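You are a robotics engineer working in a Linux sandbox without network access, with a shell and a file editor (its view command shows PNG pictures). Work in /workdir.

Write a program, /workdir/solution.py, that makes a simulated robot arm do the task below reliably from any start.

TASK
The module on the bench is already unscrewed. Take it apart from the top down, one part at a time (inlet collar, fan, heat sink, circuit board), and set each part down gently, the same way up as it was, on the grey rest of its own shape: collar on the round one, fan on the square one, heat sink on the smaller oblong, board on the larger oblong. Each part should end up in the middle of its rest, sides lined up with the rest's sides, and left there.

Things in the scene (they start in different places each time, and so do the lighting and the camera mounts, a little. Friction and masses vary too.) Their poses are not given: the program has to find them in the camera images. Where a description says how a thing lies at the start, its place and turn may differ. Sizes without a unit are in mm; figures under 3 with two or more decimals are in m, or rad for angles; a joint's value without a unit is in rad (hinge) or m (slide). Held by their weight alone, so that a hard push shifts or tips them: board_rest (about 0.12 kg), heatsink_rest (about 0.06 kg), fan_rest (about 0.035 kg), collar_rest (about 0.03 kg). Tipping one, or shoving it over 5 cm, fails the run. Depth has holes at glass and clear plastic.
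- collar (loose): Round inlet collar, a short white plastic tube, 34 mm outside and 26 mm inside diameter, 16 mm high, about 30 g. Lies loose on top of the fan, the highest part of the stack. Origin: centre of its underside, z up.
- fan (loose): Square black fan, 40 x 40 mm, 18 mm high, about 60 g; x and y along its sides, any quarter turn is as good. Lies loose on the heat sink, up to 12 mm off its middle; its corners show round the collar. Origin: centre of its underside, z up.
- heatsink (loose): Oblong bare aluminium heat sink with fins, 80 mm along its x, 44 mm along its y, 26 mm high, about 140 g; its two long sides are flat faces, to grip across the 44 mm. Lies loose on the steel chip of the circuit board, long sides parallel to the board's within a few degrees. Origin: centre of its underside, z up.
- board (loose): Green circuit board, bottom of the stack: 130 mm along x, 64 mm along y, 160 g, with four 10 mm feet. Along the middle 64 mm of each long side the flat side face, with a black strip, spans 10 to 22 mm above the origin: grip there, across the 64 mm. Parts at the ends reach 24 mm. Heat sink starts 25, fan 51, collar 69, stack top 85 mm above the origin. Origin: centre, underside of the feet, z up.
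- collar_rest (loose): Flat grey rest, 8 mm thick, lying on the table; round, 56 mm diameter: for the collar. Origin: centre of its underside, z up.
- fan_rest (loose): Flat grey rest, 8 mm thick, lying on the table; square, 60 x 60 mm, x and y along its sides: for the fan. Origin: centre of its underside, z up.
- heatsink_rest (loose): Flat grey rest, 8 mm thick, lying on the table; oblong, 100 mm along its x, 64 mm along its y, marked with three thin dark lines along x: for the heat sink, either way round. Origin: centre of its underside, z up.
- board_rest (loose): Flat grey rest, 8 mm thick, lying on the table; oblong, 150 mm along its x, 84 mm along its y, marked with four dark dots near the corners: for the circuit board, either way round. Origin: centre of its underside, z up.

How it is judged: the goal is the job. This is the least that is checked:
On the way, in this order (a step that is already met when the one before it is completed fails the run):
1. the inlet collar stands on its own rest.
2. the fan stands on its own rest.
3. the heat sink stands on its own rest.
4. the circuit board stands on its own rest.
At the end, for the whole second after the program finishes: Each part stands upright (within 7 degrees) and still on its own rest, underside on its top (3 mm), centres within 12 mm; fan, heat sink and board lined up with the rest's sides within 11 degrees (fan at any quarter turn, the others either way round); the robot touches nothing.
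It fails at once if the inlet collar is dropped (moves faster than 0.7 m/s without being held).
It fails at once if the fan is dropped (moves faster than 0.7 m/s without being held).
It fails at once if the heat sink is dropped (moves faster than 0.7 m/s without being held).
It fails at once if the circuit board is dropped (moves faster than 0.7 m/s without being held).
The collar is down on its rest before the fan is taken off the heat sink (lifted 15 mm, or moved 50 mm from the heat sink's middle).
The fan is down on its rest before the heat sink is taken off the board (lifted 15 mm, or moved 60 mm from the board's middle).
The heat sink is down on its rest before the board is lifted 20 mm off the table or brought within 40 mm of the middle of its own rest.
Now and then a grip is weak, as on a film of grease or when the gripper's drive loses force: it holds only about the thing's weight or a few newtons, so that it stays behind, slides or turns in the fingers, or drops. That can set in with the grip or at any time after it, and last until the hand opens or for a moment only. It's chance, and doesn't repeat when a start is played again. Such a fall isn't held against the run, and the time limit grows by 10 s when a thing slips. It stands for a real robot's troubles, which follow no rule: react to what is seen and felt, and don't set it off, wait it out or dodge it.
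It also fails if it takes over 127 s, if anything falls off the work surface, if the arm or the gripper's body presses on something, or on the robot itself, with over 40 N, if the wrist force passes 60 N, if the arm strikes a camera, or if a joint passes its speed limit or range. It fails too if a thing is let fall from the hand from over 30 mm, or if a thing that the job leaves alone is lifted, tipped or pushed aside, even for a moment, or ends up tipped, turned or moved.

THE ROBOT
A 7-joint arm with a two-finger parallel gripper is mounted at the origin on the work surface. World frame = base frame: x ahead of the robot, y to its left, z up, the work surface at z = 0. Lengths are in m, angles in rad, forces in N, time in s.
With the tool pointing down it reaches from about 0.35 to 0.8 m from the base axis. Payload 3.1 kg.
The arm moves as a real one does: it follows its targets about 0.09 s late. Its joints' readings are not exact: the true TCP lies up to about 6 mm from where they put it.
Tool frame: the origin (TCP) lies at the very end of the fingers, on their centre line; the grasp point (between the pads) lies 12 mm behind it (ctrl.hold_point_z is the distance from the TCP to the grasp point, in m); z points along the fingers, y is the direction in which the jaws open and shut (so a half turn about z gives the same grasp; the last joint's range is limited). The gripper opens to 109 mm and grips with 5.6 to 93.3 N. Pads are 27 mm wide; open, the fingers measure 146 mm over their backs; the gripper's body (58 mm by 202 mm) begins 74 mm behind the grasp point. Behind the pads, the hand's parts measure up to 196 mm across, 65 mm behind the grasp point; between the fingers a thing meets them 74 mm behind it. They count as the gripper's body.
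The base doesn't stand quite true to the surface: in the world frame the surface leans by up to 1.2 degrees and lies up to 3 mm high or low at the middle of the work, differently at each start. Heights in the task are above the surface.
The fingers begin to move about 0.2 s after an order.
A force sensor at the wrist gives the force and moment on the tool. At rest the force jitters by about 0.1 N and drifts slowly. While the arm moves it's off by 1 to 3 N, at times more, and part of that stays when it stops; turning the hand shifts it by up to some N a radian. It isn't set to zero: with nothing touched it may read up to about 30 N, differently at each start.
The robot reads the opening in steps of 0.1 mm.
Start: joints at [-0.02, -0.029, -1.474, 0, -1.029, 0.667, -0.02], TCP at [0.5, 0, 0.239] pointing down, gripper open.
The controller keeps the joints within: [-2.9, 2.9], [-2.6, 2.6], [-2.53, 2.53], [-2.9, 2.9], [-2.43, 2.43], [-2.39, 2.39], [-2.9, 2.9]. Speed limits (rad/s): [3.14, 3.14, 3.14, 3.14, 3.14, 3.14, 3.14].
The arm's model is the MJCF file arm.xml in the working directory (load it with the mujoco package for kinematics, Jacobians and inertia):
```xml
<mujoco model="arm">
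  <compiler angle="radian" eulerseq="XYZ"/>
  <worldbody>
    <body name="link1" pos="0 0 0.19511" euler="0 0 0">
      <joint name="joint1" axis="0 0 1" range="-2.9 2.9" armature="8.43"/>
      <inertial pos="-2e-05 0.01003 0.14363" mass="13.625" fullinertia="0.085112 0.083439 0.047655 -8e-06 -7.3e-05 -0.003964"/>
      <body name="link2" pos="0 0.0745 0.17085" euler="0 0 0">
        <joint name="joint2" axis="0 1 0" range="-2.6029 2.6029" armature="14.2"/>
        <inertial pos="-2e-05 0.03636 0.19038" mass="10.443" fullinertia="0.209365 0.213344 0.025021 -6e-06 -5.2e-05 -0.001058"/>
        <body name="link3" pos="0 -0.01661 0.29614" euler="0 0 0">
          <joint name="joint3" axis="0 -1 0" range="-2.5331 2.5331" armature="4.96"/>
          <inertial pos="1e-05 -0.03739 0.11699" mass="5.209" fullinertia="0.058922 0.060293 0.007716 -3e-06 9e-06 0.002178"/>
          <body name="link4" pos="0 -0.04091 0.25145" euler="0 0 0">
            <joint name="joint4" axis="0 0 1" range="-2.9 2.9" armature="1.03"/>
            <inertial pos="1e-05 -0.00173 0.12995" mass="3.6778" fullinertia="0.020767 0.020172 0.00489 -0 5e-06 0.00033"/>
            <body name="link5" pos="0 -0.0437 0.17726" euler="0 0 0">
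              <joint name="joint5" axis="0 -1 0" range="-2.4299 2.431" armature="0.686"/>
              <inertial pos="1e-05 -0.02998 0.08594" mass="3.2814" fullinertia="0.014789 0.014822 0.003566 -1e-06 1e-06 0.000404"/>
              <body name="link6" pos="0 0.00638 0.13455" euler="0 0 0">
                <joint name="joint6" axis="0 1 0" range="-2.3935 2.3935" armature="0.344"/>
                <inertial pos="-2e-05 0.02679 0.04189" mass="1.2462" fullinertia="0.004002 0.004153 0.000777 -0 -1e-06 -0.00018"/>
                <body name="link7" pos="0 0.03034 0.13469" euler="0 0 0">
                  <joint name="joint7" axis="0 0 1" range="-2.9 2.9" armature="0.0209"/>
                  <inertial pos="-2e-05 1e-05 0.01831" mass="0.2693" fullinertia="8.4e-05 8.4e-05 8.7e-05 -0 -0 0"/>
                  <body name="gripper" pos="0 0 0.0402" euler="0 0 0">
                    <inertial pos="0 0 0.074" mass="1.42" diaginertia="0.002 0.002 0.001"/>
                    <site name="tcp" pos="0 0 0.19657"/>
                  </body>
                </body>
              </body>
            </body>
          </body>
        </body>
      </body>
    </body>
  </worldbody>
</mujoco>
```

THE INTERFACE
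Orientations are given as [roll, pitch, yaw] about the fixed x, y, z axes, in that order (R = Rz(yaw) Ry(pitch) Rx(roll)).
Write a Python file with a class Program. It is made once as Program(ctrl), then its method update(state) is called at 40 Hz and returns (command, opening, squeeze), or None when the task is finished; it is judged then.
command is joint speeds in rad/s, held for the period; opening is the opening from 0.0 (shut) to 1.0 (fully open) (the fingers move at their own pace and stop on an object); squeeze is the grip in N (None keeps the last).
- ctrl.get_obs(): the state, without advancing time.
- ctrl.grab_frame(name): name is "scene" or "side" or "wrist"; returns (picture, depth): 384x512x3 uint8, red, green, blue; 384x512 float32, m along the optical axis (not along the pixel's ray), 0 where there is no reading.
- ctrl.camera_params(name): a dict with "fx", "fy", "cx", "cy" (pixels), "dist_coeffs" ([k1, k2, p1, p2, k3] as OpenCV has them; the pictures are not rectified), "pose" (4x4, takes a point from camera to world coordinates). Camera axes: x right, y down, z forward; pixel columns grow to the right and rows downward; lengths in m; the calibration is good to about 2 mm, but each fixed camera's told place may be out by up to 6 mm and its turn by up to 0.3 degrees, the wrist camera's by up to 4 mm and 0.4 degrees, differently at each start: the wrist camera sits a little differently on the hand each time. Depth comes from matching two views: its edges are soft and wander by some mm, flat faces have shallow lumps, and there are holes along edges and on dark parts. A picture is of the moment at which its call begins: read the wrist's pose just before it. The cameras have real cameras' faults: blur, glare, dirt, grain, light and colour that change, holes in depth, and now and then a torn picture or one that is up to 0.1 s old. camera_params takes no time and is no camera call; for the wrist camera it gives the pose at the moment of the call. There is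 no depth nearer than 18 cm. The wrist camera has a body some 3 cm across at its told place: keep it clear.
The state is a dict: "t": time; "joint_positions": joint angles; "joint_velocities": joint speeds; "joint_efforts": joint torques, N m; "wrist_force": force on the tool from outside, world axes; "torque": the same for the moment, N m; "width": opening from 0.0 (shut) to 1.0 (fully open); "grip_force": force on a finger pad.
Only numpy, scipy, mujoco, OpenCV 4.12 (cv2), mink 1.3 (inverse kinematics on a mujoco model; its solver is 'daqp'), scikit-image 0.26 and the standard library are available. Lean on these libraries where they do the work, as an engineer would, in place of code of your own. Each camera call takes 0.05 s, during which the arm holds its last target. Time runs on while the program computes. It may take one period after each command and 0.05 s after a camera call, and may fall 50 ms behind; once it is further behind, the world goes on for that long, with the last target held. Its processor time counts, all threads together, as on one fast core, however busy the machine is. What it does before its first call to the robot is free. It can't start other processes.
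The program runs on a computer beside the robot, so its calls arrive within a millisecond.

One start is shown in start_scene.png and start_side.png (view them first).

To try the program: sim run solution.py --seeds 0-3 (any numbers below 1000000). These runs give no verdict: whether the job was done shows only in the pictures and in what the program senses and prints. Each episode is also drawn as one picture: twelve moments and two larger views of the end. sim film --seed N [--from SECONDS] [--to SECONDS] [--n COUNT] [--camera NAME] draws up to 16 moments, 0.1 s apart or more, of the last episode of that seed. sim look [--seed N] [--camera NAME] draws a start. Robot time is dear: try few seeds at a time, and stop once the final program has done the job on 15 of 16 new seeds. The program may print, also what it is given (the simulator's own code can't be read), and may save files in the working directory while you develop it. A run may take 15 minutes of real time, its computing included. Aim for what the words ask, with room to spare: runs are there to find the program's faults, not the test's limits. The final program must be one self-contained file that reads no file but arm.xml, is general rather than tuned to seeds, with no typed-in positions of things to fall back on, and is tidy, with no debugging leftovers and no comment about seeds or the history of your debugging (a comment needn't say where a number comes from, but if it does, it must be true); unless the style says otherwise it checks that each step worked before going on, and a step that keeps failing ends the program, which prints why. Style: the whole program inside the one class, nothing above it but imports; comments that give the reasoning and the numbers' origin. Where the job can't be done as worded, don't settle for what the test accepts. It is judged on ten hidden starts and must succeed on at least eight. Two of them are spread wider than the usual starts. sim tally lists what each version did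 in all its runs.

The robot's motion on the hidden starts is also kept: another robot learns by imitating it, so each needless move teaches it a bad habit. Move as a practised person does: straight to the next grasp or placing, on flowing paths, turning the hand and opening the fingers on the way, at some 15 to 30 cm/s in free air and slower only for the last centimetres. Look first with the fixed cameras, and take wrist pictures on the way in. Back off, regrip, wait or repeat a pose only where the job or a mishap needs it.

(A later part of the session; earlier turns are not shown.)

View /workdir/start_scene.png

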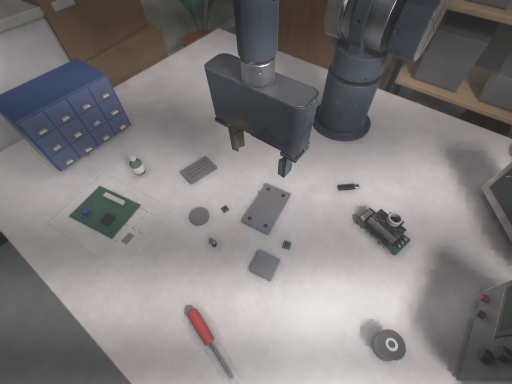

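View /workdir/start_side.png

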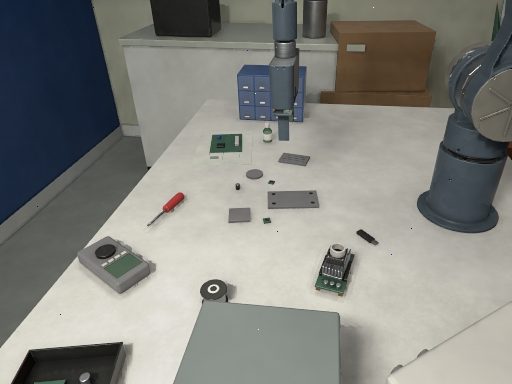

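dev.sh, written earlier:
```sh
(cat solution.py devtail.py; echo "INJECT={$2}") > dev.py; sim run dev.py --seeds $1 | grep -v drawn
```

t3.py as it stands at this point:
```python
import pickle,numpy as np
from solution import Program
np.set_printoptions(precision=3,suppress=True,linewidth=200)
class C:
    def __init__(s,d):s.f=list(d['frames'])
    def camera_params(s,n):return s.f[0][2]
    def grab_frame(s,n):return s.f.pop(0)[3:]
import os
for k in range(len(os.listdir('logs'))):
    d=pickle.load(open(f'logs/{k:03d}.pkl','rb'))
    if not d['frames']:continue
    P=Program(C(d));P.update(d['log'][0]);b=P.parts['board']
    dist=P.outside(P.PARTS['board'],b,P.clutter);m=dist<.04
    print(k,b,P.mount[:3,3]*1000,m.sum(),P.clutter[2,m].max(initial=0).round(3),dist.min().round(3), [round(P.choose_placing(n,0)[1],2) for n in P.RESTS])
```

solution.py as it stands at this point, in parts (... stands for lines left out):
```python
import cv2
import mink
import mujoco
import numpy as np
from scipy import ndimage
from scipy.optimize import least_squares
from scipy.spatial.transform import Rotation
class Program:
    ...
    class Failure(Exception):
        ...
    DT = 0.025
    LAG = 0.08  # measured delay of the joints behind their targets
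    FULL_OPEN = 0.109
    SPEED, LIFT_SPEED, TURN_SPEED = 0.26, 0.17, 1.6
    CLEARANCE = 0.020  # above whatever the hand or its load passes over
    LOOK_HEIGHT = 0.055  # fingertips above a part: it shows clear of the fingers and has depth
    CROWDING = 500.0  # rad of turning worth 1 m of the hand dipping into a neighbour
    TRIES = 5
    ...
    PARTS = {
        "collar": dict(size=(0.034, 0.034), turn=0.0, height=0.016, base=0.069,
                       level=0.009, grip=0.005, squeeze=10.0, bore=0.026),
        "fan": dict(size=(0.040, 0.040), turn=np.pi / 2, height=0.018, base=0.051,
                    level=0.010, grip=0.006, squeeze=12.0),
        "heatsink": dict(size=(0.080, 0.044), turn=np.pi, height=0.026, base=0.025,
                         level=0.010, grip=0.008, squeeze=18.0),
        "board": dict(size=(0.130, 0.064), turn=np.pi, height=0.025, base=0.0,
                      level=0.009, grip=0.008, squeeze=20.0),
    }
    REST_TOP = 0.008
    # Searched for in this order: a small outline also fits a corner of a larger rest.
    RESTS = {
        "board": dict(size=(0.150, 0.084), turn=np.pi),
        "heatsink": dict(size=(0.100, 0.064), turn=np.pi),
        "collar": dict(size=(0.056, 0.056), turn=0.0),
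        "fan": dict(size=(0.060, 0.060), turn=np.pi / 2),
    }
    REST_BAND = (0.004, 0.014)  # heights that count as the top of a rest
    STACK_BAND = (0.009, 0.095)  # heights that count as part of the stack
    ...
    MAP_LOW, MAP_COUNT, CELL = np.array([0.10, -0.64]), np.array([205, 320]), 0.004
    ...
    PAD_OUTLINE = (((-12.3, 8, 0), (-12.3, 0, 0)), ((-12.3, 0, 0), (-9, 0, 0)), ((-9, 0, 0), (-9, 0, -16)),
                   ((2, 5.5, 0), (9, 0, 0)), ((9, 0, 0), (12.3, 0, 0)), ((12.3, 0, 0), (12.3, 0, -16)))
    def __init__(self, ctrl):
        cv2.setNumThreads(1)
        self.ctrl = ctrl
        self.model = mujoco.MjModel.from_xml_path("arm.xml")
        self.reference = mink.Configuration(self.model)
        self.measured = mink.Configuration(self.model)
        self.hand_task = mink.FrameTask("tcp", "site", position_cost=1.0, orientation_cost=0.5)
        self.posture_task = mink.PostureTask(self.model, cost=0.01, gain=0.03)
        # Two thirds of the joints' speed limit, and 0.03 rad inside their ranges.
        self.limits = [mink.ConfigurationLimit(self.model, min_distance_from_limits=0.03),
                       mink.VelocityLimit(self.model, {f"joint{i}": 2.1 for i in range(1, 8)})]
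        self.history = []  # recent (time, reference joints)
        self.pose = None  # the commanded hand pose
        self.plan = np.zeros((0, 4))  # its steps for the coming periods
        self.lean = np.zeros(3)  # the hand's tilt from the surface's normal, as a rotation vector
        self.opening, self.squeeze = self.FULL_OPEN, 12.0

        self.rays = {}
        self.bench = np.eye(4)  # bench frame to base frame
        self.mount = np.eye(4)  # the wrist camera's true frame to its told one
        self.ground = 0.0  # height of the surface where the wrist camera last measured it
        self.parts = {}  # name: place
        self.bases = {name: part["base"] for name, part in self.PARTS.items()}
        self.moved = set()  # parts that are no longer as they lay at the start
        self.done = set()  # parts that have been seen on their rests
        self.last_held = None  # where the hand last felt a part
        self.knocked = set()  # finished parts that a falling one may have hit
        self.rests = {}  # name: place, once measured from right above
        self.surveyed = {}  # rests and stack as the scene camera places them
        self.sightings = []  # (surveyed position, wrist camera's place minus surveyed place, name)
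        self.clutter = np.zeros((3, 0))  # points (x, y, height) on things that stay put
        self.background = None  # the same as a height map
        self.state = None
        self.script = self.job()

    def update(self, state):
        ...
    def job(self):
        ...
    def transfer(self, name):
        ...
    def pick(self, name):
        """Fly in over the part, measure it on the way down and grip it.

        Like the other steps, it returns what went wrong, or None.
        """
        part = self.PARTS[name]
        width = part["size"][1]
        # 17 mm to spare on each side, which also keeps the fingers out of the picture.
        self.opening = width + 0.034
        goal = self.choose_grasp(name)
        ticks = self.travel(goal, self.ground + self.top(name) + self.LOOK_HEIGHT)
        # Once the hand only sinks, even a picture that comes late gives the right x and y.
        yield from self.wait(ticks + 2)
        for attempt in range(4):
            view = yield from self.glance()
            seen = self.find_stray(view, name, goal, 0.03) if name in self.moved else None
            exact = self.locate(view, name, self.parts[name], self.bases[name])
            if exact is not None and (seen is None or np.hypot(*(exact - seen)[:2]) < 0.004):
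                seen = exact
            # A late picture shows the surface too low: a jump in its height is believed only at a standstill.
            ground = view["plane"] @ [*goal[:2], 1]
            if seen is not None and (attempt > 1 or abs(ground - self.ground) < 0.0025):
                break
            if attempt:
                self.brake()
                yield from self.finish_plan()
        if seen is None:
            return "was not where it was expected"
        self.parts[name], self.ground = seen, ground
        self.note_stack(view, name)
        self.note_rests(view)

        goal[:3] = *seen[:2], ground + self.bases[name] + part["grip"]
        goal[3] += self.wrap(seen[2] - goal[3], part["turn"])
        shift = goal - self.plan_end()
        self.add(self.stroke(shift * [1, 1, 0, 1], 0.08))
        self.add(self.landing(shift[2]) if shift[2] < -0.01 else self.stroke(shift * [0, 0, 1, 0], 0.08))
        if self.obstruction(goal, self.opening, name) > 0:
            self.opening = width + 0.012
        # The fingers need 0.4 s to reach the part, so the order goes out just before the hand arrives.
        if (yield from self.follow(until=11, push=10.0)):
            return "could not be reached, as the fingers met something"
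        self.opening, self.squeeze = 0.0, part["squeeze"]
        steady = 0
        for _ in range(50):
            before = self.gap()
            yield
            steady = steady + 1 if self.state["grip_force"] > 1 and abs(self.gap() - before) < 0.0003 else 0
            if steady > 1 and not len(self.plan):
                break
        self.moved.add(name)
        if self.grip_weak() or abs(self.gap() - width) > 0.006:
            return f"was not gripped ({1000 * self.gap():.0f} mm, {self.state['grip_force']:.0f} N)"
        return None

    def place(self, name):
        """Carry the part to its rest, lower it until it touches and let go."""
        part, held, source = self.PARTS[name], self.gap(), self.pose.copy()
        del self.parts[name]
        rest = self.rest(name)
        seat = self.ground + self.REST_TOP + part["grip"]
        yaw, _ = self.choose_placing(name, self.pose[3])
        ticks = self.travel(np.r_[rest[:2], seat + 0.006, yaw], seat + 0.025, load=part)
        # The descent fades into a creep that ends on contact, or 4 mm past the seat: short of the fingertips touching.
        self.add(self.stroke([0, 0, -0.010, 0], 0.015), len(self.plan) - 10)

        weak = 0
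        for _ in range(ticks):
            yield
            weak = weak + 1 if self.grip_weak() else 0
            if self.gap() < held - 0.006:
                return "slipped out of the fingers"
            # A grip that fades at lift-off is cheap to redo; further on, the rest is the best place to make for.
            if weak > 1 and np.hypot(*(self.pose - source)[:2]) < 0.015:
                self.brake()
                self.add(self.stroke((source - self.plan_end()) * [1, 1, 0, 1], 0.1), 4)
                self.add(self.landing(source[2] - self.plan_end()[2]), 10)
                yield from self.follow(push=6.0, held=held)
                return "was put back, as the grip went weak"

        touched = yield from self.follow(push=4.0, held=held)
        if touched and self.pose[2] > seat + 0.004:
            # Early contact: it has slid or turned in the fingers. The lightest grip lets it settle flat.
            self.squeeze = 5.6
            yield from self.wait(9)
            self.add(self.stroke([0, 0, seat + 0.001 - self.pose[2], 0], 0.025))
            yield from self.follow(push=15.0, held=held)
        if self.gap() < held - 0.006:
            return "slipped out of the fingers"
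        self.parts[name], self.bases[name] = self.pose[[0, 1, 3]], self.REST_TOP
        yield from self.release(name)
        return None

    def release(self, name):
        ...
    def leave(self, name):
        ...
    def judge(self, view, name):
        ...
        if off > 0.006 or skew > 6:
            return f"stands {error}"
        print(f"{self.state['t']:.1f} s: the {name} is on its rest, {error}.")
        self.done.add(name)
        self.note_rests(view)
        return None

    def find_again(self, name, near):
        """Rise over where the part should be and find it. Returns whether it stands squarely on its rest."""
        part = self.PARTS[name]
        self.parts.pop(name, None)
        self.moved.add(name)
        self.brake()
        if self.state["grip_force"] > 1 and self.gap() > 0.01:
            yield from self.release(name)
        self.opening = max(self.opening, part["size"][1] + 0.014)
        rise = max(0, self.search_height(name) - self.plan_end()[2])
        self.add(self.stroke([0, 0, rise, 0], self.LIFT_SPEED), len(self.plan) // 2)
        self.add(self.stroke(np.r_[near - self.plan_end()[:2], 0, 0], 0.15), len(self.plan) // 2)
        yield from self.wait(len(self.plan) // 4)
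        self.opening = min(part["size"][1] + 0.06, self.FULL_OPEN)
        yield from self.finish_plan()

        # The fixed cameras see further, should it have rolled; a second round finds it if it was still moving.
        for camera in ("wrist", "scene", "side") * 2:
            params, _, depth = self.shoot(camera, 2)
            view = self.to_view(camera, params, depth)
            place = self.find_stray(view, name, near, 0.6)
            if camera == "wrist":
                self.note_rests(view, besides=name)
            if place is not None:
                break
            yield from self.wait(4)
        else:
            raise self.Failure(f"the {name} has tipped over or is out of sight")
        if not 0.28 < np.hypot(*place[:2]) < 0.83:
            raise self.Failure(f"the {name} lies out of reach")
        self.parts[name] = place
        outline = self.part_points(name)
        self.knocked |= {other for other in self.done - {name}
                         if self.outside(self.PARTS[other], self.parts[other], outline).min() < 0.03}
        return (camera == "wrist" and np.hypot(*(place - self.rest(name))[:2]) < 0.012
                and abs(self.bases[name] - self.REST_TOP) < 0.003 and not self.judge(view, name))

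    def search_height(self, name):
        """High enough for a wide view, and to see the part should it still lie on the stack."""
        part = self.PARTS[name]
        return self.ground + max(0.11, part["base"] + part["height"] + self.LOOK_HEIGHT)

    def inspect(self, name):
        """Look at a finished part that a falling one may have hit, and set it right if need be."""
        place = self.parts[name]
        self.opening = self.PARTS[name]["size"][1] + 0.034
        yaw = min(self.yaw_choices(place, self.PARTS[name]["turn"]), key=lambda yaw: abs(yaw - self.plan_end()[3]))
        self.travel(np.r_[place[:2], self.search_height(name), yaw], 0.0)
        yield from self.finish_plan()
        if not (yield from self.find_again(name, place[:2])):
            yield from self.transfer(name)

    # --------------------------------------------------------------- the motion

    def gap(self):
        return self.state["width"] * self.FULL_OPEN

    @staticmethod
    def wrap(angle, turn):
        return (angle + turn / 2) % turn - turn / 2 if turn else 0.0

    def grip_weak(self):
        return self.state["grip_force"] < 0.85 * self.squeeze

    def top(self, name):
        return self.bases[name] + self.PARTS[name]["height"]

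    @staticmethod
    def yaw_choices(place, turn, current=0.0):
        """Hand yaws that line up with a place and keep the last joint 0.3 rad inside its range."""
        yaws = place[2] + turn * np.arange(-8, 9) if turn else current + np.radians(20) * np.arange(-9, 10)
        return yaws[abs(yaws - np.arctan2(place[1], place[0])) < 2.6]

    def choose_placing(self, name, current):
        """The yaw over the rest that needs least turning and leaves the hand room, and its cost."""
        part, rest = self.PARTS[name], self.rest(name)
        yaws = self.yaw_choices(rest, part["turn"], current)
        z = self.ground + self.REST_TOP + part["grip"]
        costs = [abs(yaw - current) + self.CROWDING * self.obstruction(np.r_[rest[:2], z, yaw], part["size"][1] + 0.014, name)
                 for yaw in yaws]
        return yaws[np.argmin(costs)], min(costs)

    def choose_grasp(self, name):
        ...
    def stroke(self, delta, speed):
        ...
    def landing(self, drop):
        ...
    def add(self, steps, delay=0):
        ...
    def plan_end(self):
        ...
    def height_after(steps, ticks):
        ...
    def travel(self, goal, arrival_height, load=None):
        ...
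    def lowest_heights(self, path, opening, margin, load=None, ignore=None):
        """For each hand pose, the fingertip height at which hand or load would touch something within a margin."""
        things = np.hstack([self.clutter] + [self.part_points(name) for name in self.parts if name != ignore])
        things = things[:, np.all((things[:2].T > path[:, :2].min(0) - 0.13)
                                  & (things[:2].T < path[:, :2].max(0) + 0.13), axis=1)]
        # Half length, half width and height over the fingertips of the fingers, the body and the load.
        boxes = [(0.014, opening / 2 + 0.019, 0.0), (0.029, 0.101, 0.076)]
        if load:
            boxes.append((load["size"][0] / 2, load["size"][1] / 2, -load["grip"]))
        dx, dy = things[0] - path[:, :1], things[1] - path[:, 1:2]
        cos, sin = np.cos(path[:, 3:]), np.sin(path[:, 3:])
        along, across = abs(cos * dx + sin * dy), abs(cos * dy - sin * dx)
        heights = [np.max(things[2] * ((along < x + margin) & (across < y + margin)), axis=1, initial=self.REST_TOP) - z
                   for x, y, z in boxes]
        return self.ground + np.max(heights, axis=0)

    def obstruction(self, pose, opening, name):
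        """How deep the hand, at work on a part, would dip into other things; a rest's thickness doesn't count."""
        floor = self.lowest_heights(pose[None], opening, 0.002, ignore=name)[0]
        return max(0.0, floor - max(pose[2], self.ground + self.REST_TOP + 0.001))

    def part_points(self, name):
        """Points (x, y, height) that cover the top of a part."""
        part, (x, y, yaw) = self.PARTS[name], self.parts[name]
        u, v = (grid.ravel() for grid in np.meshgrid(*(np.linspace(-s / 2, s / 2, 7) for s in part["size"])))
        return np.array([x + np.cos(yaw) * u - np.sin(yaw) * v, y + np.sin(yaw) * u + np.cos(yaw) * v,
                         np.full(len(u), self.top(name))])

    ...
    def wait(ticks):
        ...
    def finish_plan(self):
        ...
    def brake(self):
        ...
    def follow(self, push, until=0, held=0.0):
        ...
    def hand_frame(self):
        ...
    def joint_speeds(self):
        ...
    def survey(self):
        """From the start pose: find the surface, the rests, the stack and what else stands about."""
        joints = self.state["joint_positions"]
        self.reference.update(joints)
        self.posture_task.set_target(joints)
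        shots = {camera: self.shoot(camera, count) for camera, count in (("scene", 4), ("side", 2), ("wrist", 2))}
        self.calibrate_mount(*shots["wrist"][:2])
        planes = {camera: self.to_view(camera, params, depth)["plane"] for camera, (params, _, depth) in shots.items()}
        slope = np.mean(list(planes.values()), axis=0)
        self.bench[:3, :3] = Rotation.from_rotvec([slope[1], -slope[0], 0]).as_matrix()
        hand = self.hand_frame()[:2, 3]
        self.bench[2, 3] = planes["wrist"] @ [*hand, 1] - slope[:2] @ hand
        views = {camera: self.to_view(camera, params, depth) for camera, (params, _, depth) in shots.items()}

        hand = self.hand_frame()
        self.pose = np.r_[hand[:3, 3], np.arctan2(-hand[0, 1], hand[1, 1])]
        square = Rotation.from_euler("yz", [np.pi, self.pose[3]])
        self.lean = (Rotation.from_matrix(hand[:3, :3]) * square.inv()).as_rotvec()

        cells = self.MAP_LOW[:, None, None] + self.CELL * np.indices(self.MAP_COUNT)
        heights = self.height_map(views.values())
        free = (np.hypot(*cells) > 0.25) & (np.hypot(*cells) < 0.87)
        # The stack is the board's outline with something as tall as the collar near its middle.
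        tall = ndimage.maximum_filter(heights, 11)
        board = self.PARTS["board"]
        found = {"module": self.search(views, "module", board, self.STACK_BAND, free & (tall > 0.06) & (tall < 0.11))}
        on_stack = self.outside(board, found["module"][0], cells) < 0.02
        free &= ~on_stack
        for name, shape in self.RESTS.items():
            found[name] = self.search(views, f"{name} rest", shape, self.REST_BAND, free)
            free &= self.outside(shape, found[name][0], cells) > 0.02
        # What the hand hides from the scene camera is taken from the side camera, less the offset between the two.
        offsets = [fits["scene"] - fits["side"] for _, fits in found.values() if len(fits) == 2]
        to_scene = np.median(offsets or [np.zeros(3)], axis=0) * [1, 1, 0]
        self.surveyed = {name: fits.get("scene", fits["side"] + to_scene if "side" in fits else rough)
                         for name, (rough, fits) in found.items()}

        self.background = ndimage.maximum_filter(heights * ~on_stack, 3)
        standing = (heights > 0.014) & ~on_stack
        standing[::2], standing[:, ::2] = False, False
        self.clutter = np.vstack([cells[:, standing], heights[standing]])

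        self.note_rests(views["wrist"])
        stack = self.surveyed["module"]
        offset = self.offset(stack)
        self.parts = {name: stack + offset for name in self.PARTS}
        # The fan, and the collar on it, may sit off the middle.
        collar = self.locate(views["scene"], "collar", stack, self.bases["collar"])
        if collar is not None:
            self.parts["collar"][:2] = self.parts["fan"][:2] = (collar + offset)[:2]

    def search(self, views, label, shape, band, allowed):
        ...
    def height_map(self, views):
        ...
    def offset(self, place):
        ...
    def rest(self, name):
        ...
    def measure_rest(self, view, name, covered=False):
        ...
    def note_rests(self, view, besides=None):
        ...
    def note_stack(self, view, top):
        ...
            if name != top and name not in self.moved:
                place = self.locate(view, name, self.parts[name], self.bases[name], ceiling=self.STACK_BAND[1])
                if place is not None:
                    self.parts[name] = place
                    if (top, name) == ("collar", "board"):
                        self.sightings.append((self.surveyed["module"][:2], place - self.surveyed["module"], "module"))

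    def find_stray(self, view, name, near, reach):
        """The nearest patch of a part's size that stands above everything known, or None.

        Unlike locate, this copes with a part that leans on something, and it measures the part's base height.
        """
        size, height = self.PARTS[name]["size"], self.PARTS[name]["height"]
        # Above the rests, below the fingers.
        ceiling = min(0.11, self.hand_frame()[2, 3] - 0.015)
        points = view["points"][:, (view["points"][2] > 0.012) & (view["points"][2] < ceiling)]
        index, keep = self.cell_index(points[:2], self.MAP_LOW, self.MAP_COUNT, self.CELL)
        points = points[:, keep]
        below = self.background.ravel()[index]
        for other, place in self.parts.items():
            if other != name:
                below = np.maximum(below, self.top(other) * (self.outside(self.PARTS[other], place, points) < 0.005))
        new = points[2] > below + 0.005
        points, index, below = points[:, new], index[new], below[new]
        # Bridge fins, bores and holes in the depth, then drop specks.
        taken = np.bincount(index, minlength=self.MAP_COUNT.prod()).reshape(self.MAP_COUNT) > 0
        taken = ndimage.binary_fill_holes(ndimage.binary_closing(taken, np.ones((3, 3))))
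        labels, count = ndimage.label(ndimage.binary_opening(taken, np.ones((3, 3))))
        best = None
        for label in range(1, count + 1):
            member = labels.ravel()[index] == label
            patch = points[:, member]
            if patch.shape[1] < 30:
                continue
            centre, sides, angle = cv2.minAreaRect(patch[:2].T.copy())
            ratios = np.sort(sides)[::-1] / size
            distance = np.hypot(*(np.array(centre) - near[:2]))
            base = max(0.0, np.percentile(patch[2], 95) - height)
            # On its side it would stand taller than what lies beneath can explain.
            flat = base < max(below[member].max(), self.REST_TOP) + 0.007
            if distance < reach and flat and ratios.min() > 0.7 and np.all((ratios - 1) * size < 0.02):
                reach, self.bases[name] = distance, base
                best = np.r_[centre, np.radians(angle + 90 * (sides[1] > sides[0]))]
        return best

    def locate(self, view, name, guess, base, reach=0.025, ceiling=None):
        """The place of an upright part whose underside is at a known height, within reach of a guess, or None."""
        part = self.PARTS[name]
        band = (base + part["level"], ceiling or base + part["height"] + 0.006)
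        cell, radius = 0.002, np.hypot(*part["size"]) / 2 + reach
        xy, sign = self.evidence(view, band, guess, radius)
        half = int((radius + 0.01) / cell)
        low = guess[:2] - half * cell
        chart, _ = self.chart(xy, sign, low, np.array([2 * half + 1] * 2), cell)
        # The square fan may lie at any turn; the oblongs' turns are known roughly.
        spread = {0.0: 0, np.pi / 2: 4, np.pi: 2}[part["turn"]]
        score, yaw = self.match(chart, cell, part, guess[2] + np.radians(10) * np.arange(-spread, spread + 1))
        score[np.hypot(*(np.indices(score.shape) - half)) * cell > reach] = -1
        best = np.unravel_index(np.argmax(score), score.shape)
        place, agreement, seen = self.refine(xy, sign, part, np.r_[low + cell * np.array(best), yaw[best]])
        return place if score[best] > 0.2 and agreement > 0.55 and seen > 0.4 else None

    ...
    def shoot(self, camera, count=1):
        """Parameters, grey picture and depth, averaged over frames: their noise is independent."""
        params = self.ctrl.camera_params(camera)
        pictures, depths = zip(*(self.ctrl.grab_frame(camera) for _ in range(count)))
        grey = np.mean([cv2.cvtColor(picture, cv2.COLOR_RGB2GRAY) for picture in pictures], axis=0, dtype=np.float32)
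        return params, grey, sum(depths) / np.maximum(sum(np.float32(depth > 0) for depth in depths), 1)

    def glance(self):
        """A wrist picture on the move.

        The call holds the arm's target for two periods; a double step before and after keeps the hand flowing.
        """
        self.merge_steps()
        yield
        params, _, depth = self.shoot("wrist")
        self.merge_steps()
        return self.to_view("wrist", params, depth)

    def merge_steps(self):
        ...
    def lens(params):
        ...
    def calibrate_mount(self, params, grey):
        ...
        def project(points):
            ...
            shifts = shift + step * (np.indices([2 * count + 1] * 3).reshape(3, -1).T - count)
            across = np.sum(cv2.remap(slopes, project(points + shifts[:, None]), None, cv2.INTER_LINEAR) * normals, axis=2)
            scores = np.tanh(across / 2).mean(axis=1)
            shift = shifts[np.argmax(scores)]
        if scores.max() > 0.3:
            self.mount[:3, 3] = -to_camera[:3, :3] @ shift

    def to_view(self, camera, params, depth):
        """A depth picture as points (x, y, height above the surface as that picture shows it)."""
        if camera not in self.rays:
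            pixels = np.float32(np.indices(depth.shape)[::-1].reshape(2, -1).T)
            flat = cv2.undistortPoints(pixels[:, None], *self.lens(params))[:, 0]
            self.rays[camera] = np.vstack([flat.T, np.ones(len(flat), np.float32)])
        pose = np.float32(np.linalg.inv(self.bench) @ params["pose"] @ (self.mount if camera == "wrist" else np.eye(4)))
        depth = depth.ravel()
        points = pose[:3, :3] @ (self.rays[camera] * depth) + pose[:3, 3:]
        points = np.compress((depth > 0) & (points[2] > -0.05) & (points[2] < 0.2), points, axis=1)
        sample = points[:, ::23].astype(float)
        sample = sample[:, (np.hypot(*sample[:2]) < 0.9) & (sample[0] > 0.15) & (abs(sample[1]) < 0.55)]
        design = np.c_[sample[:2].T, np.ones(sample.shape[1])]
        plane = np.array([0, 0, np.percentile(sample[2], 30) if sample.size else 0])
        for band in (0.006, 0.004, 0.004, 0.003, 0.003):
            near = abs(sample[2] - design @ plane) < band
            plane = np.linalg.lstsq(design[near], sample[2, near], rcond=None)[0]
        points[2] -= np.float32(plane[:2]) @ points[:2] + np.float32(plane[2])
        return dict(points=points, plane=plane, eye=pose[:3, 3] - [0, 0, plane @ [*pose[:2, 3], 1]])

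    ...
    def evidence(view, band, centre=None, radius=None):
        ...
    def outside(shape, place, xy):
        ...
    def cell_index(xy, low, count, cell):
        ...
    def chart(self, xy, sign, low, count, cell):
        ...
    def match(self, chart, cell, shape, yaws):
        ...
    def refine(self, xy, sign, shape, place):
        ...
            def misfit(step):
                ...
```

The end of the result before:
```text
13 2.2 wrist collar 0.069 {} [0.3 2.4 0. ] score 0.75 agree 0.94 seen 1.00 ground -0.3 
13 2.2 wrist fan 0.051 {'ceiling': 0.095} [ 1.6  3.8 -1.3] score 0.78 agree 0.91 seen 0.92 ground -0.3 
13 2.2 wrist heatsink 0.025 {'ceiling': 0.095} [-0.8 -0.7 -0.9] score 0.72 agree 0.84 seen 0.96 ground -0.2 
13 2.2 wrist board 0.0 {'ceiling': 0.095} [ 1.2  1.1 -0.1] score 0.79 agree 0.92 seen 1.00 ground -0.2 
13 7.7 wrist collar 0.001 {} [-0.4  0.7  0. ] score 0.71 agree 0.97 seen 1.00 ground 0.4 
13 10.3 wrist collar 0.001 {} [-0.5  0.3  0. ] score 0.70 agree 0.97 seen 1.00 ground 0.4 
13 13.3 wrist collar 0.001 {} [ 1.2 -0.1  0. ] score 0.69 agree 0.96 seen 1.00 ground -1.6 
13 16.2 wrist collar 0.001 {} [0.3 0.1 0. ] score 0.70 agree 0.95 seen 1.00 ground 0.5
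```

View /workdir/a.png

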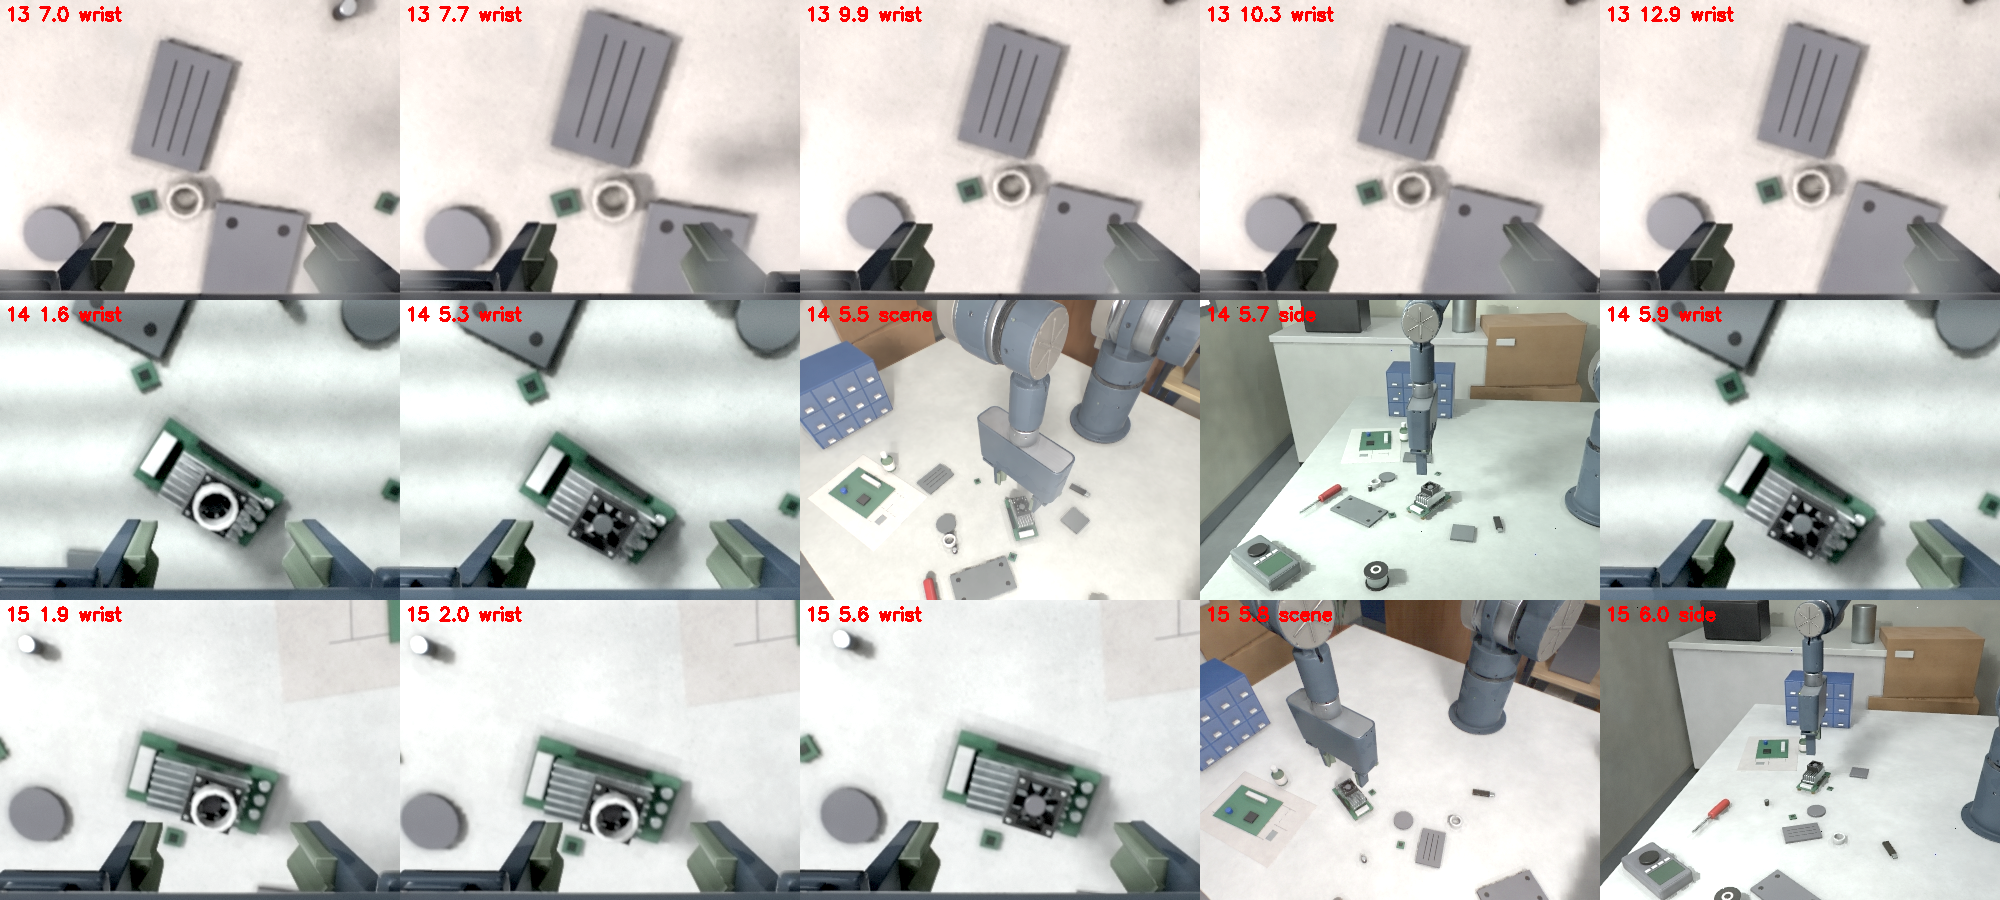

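```bash
cd /workdir; cat > ed.py <<'E'
s=open('solution.py').read()
def rep(a,b):
    global s
    assert s.count(a)==1,(s.count(a),a)
    s=s.replace(a,b)
def between(a,b,new):
    global s
    assert s.count(a)==1 and s.count(b)==1,(a,b)
    s=s[:s.index(a)]+new+s[s.index(b):]
between("    def find_again(","    def search_height(",'''    def find_again(self, name, near):
        """Rise over where the part should be and find it. Returns whether it stands squarely on its rest."""
        width = self.PARTS[name]["size"][1]
        self.parts.pop(name, None)
        self.moved.add(name)
        self.brake()
        if self.state["grip_force"] > 1 and self.gap() > 0.01:
            yield from self.release(name)
        self.opening = max(self.opening, width + 0.014)
        rise = max(0, self.search_height(name) - self.plan_end()[2])
        self.add(self.stroke([0, 0, rise, 0], self.LIFT_SPEED), len(self.plan) // 2)
        self.add(self.stroke(np.r_[near - self.plan_end()[:2], 0, 0], 0.15), len(self.plan) // 2)
        yield from self.wait(len(self.plan) // 4)
        self.opening = min(width + 0.06, self.FULL_OPEN)

        visited = []
        for _ in range(4):
            yield from self.finish_plan()
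            view = self.look("wrist", 2)
            self.note_rests(view, besides=name)
            place = self.find_stray(view, name, self.pose, 0.3)
            if place is not None:
                break
            # It may have rolled or lie behind a finger: the fixed cameras say where to look next.
            visited.append(self.pose[:2])
            spots = [patch["place"][:2] for camera in ("scene", "side")
                     for patch in self.new_patches(self.look(camera, 3), name)]
            spots = [spot for spot in spots if 0.28 < np.hypot(*spot) < 0.83
                     and np.linalg.norm(spot - visited, axis=1).min() > 0.02]
            if spots:
                yaw = self.nearest_yaw(np.r_[spots[0], 0], 0.0)
                self.travel(np.r_[spots[0], self.search_height(name), yaw], 0.0)
        else:
            raise self.Failure(f"the {name} has tipped over, or is out of sight or reach")
        self.parts[name] = place
        outline = self.cover(self.PARTS[name], place, 0.0)
        self.knocked |= {other for other in self.done - {name}
                         if self.outside(self.PARTS[other], self.parts[other], outline).min() < 0.03}
        return (np.hypot(*(place - self.rest(name))[:2]) < 0.012
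                and abs(self.bases[name] - self.REST_TOP) < 0.003 and not self.judge(view, name))

''')
rep('''        yaw = min(self.yaw_choices(place, self.PARTS[name]["turn"]), key=lambda yaw: abs(yaw - self.plan_end()[3]))
''','''        yaw = self.nearest_yaw(place, self.PARTS[name]["turn"])
''')
rep('''    def choose_placing(''','''    def nearest_yaw(self, place, turn):
        current = self.plan_end()[3]
        return min(self.yaw_choices(place, turn, current), key=lambda yaw: abs(yaw - current))

    def choose_placing(''')
between("    def find_stray(","    def locate(",'''    def new_patches(self, view, name):
        """Patches that stand above the rests, the clutter and the other parts, the largest first."""
        ceiling = min(0.11, self.hand_frame()[2, 3] - 0.015)
        points = view["points"][:, (view["points"][2] > 0.011) & (view["points"][2] < ceiling)]
        index, keep = self.cell_index(points[:2], self.MAP_LOW, self.MAP_COUNT, self.CELL)
        points = points[:, keep]
        below = self.background.ravel()[index]
        for other, place in self.parts.items():
            if other != name:
                below = np.maximum(below, self.top(other) * (self.outside(self.PARTS[other], place, points) < 0.005))
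        new = points[2] > below + 0.004
        points, index, below = points[:, new], index[new], below[new]
        # Bridge fins, bores and holes in the depth, then drop specks.
        taken = np.bincount(index, minlength=self.MAP_COUNT.prod()).reshape(self.MAP_COUNT) > 0
        taken = ndimage.binary_fill_holes(ndimage.binary_closing(taken, np.ones((3, 3))))
        labels, count = ndimage.label(ndimage.binary_opening(taken, np.ones((3, 3))))
        patches = []
        for label in range(1, count + 1):
            member = labels.ravel()[index] == label
            if member.sum() >= 10:
                centre, sides, angle = cv2.minAreaRect(points[:2, member].T.copy())
                patches.append(dict(place=np.r_[centre, np.radians(angle + 90 * (sides[1] > sides[0]))],
                                    sides=np.sort(sides)[::-1], top=float(np.percentile(points[2, member], 95)),
                                    below=max(below[member].max(), self.REST_TOP)))
        size = np.array(self.PARTS[name]["size"])
        return sorted((patch for patch in patches if np.all(patch["sides"] < size + 0.02)),
                      key=lambda patch: -patch["sides"].prod())

    def find_stray(self, view, name, near, reach):
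        """The place of a part that lies flat or leans a little, at any height, or None. Records that height."""
        part = self.PARTS[name]
        for patch in self.new_patches(view, name):
            base = max(0.0, patch["top"] - part["height"])
            # On its side it would stand taller than what lies beneath can explain.
            if (np.hypot(*(patch["place"] - near[:3])[:2]) < reach and np.hypot(*patch["place"][:2]) < 0.83
                    and np.all(patch["sides"] > 0.7 * np.array(part["size"])) and base < patch["below"] + 0.007):
                self.bases[name] = base
                return patch["place"]
        return None

''')
rep('''    def glance(self):''','''    def look(self, camera, count=1):
        params, _, depth = self.shoot(camera, count)
        return self.to_view(camera, params, depth)

    def glance(self):''')
rep('''        params, _, depth = self.shoot("wrist")
        self.merge_steps()
        return self.to_view("wrist", params, depth)
''','''        self.merge_steps()
        return self.look("wrist")
''')
between("    def part_points(","    @staticmethod\n    def wait(",'''    @staticmethod
    def cover(shape, place, height):
        """Points (x, y, height) spread over a shape's top."""
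        x, y, yaw = place
        u, v = (grid.ravel() for grid in np.meshgrid(*(np.linspace(-s / 2, s / 2, 9) for s in shape["size"])))
        return np.array([x + np.cos(yaw) * u - np.sin(yaw) * v, y + np.sin(yaw) * u + np.cos(yaw) * v,
                         np.full(len(u), height)])

''')
rep("[self.part_points(name) for name in self.parts if name != ignore])","[self.cover(self.PARTS[name], place, self.top(name))\n                                             for name, place in self.parts.items() if name != ignore])")
rep('''        goal[:3] = *seen[:2], ground + self.bases[name] + part["grip"]
        goal[3] += self.wrap(seen[2] - goal[3], part["turn"])
''','''        goal[:3] = *seen[:2], ground + self.bases[name] + part["grip"]
        goal[3] += self.wrap(seen[2] - goal[3], part["turn"])
        if self.obstruction(goal, self.opening, name) > 0:
            self.opening = width + 0.012
        # The fingertips stay above what lies beside the part, as long as they still cover its top 5 mm.
        floor = self.lowest_heights(goal[None], self.opening, 0.002, ignore=name)[0]
        self.grip = np.clip(floor + 0.002 - ground - self.bases[name], part["grip"], part["height"] - 0.005)
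        goal[2] = ground + self.bases[name] + self.grip
''')
rep('''        if self.obstruction(goal, self.opening, name) > 0:
            self.opening = width + 0.012
        # The fingers need''','''        # The fingers need''')
rep('''seat = self.ground + self.REST_TOP + part["grip"]''','''seat = self.ground + self.REST_TOP + self.grip''')
rep('''-load["grip"]))''','''-self.grip))''')
rep("        self.opening, self.squeeze = self.FULL_OPEN, 12.0\n","        self.opening, self.squeeze = self.FULL_OPEN, 10.0\n        self.grip = 0.0  # fingertip height above the held part's underside\n")
rep('''level=0.009, grip=0.008''','''level=0.009, grip=0.010''')
open('solution.py','w').write(s)
E
python ed.py; cat > t5.py <<'E'
import pickle,numpy as np
from solution import Program
np.set_printoptions(precision=3,suppress=True,linewidth=200)
class C:
    def __init__(s,d):s.f=list(d['frames'])
    def camera_params(s,n):return s.f[0][2]
    def grab_frame(s,n):return s.f.pop(0)[3:]
for k in (14,15):
    d=pickle.load(open(f'logs/{k:03d}.pkl','rb'));c=C(d)
    P=Program(c);P.update(d['log'][0]);P.note_stack(P.look('wrist'),'collar');P.parts.pop('collar');P.state=d['log'][-1]
    c.f=[f for f in c.f if f[0]>4]
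    while c.f:
        cam=c.f[0][1];print(k,cam,[(p['place'],p['sides'],round(p['top'],3)) for p in P.new_patches(P.look(cam,2),'collar')][:5])
E
python t5.py
```

```text
14 wrist []
14 scene [(array([ 0.695, -0.012,  0.02 ]), array([0.013, 0.012]), 0.019)]
14 side [(array([ 0.693, -0.03 ,  1.469]), array([0.048, 0.025]), 0.017), (array([0.535, 0.036, 1.504]), array([0.033, 0.028]), 0.101), (array([0.605, 0.435, 1.468]), array([0.021, 0.015]), 0.033)]
14 wrist []
14 scene []
14 side [(array([ 0.694, -0.031,  1.032]), array([0.053, 0.026]), 0.018), (array([0.231, 0.532, 1.236]), array([0.034, 0.03 ]), 0.064), (array([0.183, 0.496, 0.238]), array([0.045, 0.022]), 0.054), (array([ 0.534, -0.012,  1.851]), array([0.048, 0.02 ]), 0.072), (array([0.459, 0.436, 2.863]), array([0.021, 0.019]), 0.035)]
15 wrist [(array([0.685, 0.017, 1.605]), array([0.01 , 0.009]), 0.02), (array([ 0.505, -0.049,  2.357]), array([0.009, 0.008]), 0.036)]
15 scene [(array([ 0.529, -0.109,  0.498]), array([0.047, 0.023]), 0.067)]
15 side [(array([0.446, 0.156, 1.663]), array([0.033, 0.021]), 0.014), (array([ 0.532, -0.161,  2.173]), array([0.037, 0.016]), 0.056), (array([0.591, 0.432, 0.084]), array([0.025, 0.016]), 0.027), (array([ 0.539, -0.105,  1.415]), array([0.033, 0.012]), 0.06), (array([0.488, 0.44 , 1.079]), array([0.023, 0.013]), 0.038)]
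15 wrist [(array([0.687, 0.017, 1.447]), array([0.009, 0.008]), 0.02)]
15 scene [(array([ 0.534, -0.108,  1.591]), array([0.034, 0.024]), 0.07)]
15 side [(array([0.616, 0.519, 1.62 ]), array([0.045, 0.016]), 0.051), (array([0.181, 0.497, 0.288]), array([0.032, 0.016]), 0.039), (array([0.149, 0.477, 0.703]), array([0.017, 0.013]), 0.037), (array([ 0.539, -0.1  ,  1.333]), array([0.021, 0.01 ]), 0.048), (array([0.444, 0.145, 0.058]), array([0.016, 0.009]), 0.014)]
```

```bash
cd /workdir; cat > ed.py <<'E'
s=open('solution.py').read()
def rep(a,b):
    global s
    assert s.count(a)==1,(s.count(a),a)
    s=s.replace(a,b)
def between(a,b,new):
    global s
    assert s.count(a)==1 and s.count(b)==1,(a,b)
    s=s[:s.index(a)]+new+s[s.index(b):]
rep('''            spots = [patch["place"][:2] for camera in ("scene", "side")
                     for patch in self.new_patches(self.look(camera, 3), name)]
            spots = [spot for spot in spots if 0.28 < np.hypot(*spot) < 0.83
                     and np.linalg.norm(spot - visited, axis=1).min() > 0.02]
''','''            spots = [spot for camera in ("scene", "side") for spot in self.new_spots(camera)
                     if 0.28 < np.hypot(*spot) < 0.83 and np.linalg.norm(spot - visited, axis=1).min() > 0.02]
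''')
between("    def new_patches(","    def locate(",'''    def new_spots(self, camera):
        """Where a fixed camera now sees something low that was not there at the start, the largest first."""
        params, _, depth = self.shoot(camera, 3)
        first = self.first_depths[camera]
        points, _ = self.to_points(camera, params, depth)
        low = (depth > 0) & (first > 0) & (points[2] < 0.09).reshape(depth.shape)
        nearer = cv2.GaussianBlur(np.clip(first - depth, -0.02, 0.02) * low, (0, 0), 1.2) > 0.007
        labels, count = ndimage.label(ndimage.binary_opening(nearer & low, np.ones((4, 4))))
        order = np.argsort(-np.bincount(labels.ravel(), minlength=count + 1)[1:])[:8] + 1
        spots = [np.median(points[:2, labels.ravel() == label], axis=1) for label in order]
        return [spot for spot in spots
                if all(self.outside(self.PARTS[other], self.parts[other], spot) > 0.008 for other in self.done & set(self.parts))]

    def find_stray(self, view, name, near, reach):
        """The place of a part that lies flat or leans a little, at any height, or None. Records that height.

        It is the patch of the right size that stands above the rests, the clutter and the other parts.
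        """
        size, height = np.array(self.PARTS[name]["size"]), self.PARTS[name]["height"]
        under_hand = min(0.11, self.hand_frame()[2, 3] - 0.015)
        points = view["points"][:, (view["points"][2] > 0.012) & (view["points"][2] < under_hand)]
        index, keep = self.cell_index(points[:2], self.MAP_LOW, self.MAP_COUNT, self.CELL)
        points = points[:, keep]
        below = self.background.ravel()[index]
        for other, place in self.parts.items():
            if other != name:
                below = np.maximum(below, self.top(other) * (self.outside(self.PARTS[other], place, points) < 0.005))
        new = points[2] > below + 0.004
        points, index, below = points[:, new], index[new], below[new]
        # Bridge fins, bores and holes in the depth, then drop specks.
        taken = np.bincount(index, minlength=self.MAP_COUNT.prod()).reshape(self.MAP_COUNT) > 0
        taken = ndimage.binary_fill_holes(ndimage.binary_closing(taken, np.ones((3, 3))))
        labels = ndimage.label(ndimage.binary_opening(taken, np.ones((3, 3))))[0].ravel()[index]
        for label in np.unique(labels[labels > 0]):
            member = labels == label
            centre, sides, angle = cv2.minAreaRect(points[:2, member].T.copy())
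            measured = np.sort(sides)[::-1]
            base = max(0.0, np.percentile(points[2, member], 95) - height)
            # On its side it would stand taller than what lies beneath can explain.
            flat = base < max(below[member].max(), self.REST_TOP) + 0.007
            if (flat and np.all((measured > 0.7 * size) & (measured < size + 0.02))
                    and np.hypot(*(centre - near[:2])) < reach and np.hypot(*centre) < 0.83):
                self.bases[name] = base
                return np.r_[centre, np.radians(angle + 90 * (sides[1] > sides[0]))]
        return None

''')
rep('''    def to_view(self, camera, params, depth):
        """A depth picture as points (x, y, height above the surface as that picture shows it)."""
''','''    def to_points(self, camera, params, depth):
        """Every pixel's point in the bench frame, and the camera's position."""
''')
rep('''        depth = depth.ravel()
        points = pose[:3, :3] @ (self.rays[camera] * depth) + pose[:3, 3:]
        points = np.compress((depth > 0) &''','''        return pose[:3, :3] @ (self.rays[camera] * depth.ravel()) + pose[:3, 3:], pose[:3, 3]

    def to_view(self, camera, params, depth):
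        """A depth picture as points (x, y, height above the surface as that same picture shows it)."""
        points, eye = self.to_points(camera, params, depth)
        points = np.compress((depth.ravel() > 0) &''')
rep("eye=pose[:3, 3] - [0, 0, plane @ [*pose[:2, 3], 1]]","eye=eye - [0, 0, plane @ [*eye[:2], 1]]")
rep('''        self.calibrate_mount(''','''        self.first_depths = {camera: depth for camera, (_, _, depth) in shots.items()}
        self.calibrate_mount(''')
rep("        self.rays = {}\n","        self.rays = {}  # per camera, each pixel's direction\n        self.first_depths = {}  # per camera, the depth at the start\n")
open('solution.py','w').write(s)
E
python ed.py; python - <<'E'
s=open('/workdir/t5.py').read()
s=s[:s.index("    c.f=[f")]+'''    c.f=[f for f in c.f if f[0]>4 and f[1]!='wrist'];c.f=[c.f[i] for j in range(0,len(c.f),2) for i in (j,j+1,j)]
    while c.f:
        cam=c.f[0][1];print(k,cam,P.new_spots(cam))
'''
open('/workdir/t5.py','w').write(s)
E
python t5.py
```

```text
14 scene [array([ 0.692, -0.017], dtype=float32)]
14 side [array([ 0.695, -0.03 ], dtype=float32), array([ 1.848, -1.237], dtype=float32), array([ 1.827, -1.141], dtype=float32), array([ 0.309, -1.283], dtype=float32), array([ 1.854, -0.978], dtype=float32), array([ 1.853, -0.681], dtype=float32), array([ 0.137, -0.688], dtype=float32), array([1.179, 0.467], dtype=float32)]
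14 scene [array([ 0.693, -0.022], dtype=float32)]
14 side [array([ 1.851, -0.826], dtype=float32), array([ 0.694, -0.032], dtype=float32), array([ 0.016, -0.711], dtype=float32), array([ 1.846, -1.257], dtype=float32), array([ 1.86, -1.47], dtype=float32), array([ 1.819, -1.099], dtype=float32), array([ 1.855, -0.711], dtype=float32), array([ 1.853, -0.952], dtype=float32)]
15 scene [array([-1.489,  0.451], dtype=float32)]
15 side [array([0.447, 0.154], dtype=float32), array([-0.123, -1.331], dtype=float32), array([ 0.106, -0.79 ], dtype=float32), array([ 1.633, -0.733], dtype=float32), array([ 1.633, -1.288], dtype=float32), array([ 1.63 , -1.223], dtype=float32), array([ 1.63 , -0.525], dtype=float32), array([ 0.104, -0.487], dtype=float32)]
15 scene []
15 side [array([ 1.631, -0.841], dtype=float32), array([0.447, 0.154], dtype=float32), array([ 1.632, -0.903], dtype=float32), array([ 1.628, -0.781], dtype=float32), array([ 1.631, -1.258], dtype=float32), array([ 1.626, -0.963], dtype=float32), array([ 1.471, -1.293], dtype=float32), array([ 1.629, -0.214], dtype=float32)]
```

```bash
cd /workdir; python - <<'E'
s=open('solution.py').read()
s=s.replace("(points[2] < 0.09).reshape(depth.shape)","((points[2] > -0.015) & (points[2] < 0.09)).reshape(depth.shape)")
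s=s.replace("(0, 0), 1.2) > 0.007","(0, 0), 1.5) > 0.0055").replace("binary_opening(nearer & low, np.ones((4, 4)))","binary_opening(nearer, np.ones((3, 3))) & low")
open('solution.py','w').write(s)
E
python t5.py; sh dev.sh 8 "'collar':(1.3,10),'heatsink':(0.4,10)"; sh dev.sh 12-13 "'collar':(0.3,10),'fan':(0.35,10),'heatsink':(0.4,10),'board':(1.3,10)"
```

```text
14 scene [array([ 0.691, -0.029], dtype=float32), array([ 0.684, -0.057], dtype=float32), array([ 0.761, -0.722], dtype=float32)]
14 side [array([ 0.695, -0.03 ], dtype=float32), array([-0.001, -0.783], dtype=float32), array([ 0.133, -0.701], dtype=float32), array([ 1.854, -0.81 ], dtype=float32), array([ 0.317, -1.283], dtype=float32), array([ 1.853, -0.518], dtype=float32), array([ 0.306, -0.301], dtype=float32), array([ 0.257, -0.599], dtype=float32)]
14 scene [array([ 0.689, -0.034], dtype=float32), array([ 0.093, -1.311], dtype=float32)]
14 side [array([ 1.853, -0.81 ], dtype=float32), array([-0.001, -0.747], dtype=float32), array([ 0.121, -0.683], dtype=float32), array([ 0.695, -0.032], dtype=float32), array([ 0.328, -1.282], dtype=float32), array([ 1.253, -1.289], dtype=float32), array([ 0.863, -0.769], dtype=float32), array([ 0.298, -0.535], dtype=float32)]
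15 scene [array([0.442, 0.16 ], dtype=float32), array([-0.894,  0.187], dtype=float32)]
15 side [array([0.448, 0.154], dtype=float32), array([-0.123, -1.333], dtype=float32), array([ 0.111, -0.78 ], dtype=float32), array([ 0.101, -0.503], dtype=float32), array([ 0.654, -0.303], dtype=float32), array([ 1.463, -1.295], dtype=float32), array([ 0.876, -0.67 ], dtype=float32), array([ 0.936, -0.342], dtype=float32)]
15 scene [array([0.443, 0.157], dtype=float32), array([ 0.337, -1.291], dtype=float32), array([0.004, 0.487], dtype=float32)]
15 side [array([ 1.632, -0.835], dtype=float32), array([0.446, 0.154], dtype=float32), array([ 1.463, -1.294], dtype=float32), array([ 0.881, -0.678], dtype=float32), array([ 1.079, -1.291], dtype=float32), array([ 0.11 , -0.463], dtype=float32), array([ 0.948, -0.674], dtype=float32), array([0.809, 0.317], dtype=float32)]
seed 8: ran (36.53 s, 0.38 s of it while the program computed)
  peaks (forces smoothed over 0.04 s; joint_speed as a share of its limit): {'wrist_N': 10.65, 'joint_speed': 0.27}
  printed:
    /workdir/logs/016.pkl
    inject collar 4.53
    5.1 s: the collar slipped out of the fingers.
    11.8 s: the collar is on its rest, 2.4 mm and 0.0 degrees off.
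    18.4 s: the fan is on its rest, 3.0 mm and 1.8 degrees off.
    inject heatsink 21.48
    22.1 s: the heatsink slipped out of the fingers.
    28.8 s: the heatsink is on its rest, 2.3 mm and 0.1 degrees off.
    34.8 s: the board is on its rest, 1.8 mm and 0.0 degrees off.
    All four parts stand on their rests.
1 run
seed 12: stopped at 35.02 s: the program stopped with an error, or used up its computing time (35.02 s, 0.39 s of it while the program computed)
  peaks (forces smoothed over 0.04 s; joint_speed as a share of its limit): {'wrist_N': 8.99, 'joint_speed': 0.63}
  printed:
    Traceback (most recent call last):
      File "/workdir/dev.py", line 915, in update
        pickle.dump(dict(frames=s.frames if r is None else [],log=s.log,calls=s.calls,bench=s.bench,mount=s.mount,surveyed=s.surveyed,sightings=s.sightings),open(s.fn,'wb'))
        ~~~~~~~~~~~^^^^^^^^^^^^^^^^^^^^^^^^^^^^^^^^^^^^^^^^^^^^^^^^^^^^^^^^^^^^^^^^^^^^^^^^^^^^^^^^^^^^^^^^^^^^^^^^^^^^^^^^^^^^^^^^^^^^^^^^^^^^^^^^^^^^^^^^^^^^^^^^^^^^^^^^^^
    OSError: [Errno 27] File too large
    /workdir/logs/017.pkl
    inject collar 3.02
    3.6 s: the collar slipped out of the fingers.
    11.7 s: the collar is on its rest, 2.5 mm and 0.0 degrees off.
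    inject fan 14.54
    15.1 s: the fan slipped out of the fingers.
    19.2 s: the fan was put back, as the grip went weak.
    24.9 s: the fan is on its rest, 1.3 mm and 0.0 degrees off.
    inject heatsink 27.69
    28.3 s: the heatsink slipped out of the fingers.
    Stopped: the heatsink has tipped over, or is out of sight or reach.
seed 13: stopped at 31.47 s: the program stopped with an error, or used up its computing time (31.47 s, 0.4 s of it while the program computed)
  peaks (forces smoothed over 0.04 s; joint_speed as a share of its limit): {'wrist_N': 7.76, 'joint_speed': 0.45}
  printed:
    Traceback (most recent call last):
      File "/workdir/dev.py", line 915, in update
        pickle.dump(dict(frames=s.frames if r is None else [],log=s.log,calls=s.calls,bench=s.bench,mount=s.mount,surveyed=s.surveyed,sightings=s.sightings),open(s.fn,'wb'))
        ~~~~~~~~~~~^^^^^^^^^^^^^^^^^^^^^^^^^^^^^^^^^^^^^^^^^^^^^^^^^^^^^^^^^^^^^^^^^^^^^^^^^^^^^^^^^^^^^^^^^^^^^^^^^^^^^^^^^^^^^^^^^^^^^^^^^^^^^^^^^^^^^^^^^^^^^^^^^^^^^^^^^^
    OSError: [Errno 27] File too large
    /workdir/logs/018.pkl
    inject collar 3.33
    3.9 s: the collar slipped out of the fingers.
    10.5 s: the collar is on its rest, 1.1 mm and 0.0 degrees off.
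    inject fan 13.18
    13.8 s: the fan slipped out of the fingers.
    21.6 s: the fan is on its rest, 1.1 mm and 0.5 degrees off.
    inject heatsink 24.68
    25.3 s: the heatsink slipped out of the fingers.
    Stopped: the heatsink has tipped over, or is out of sight or reach.
2 run
```

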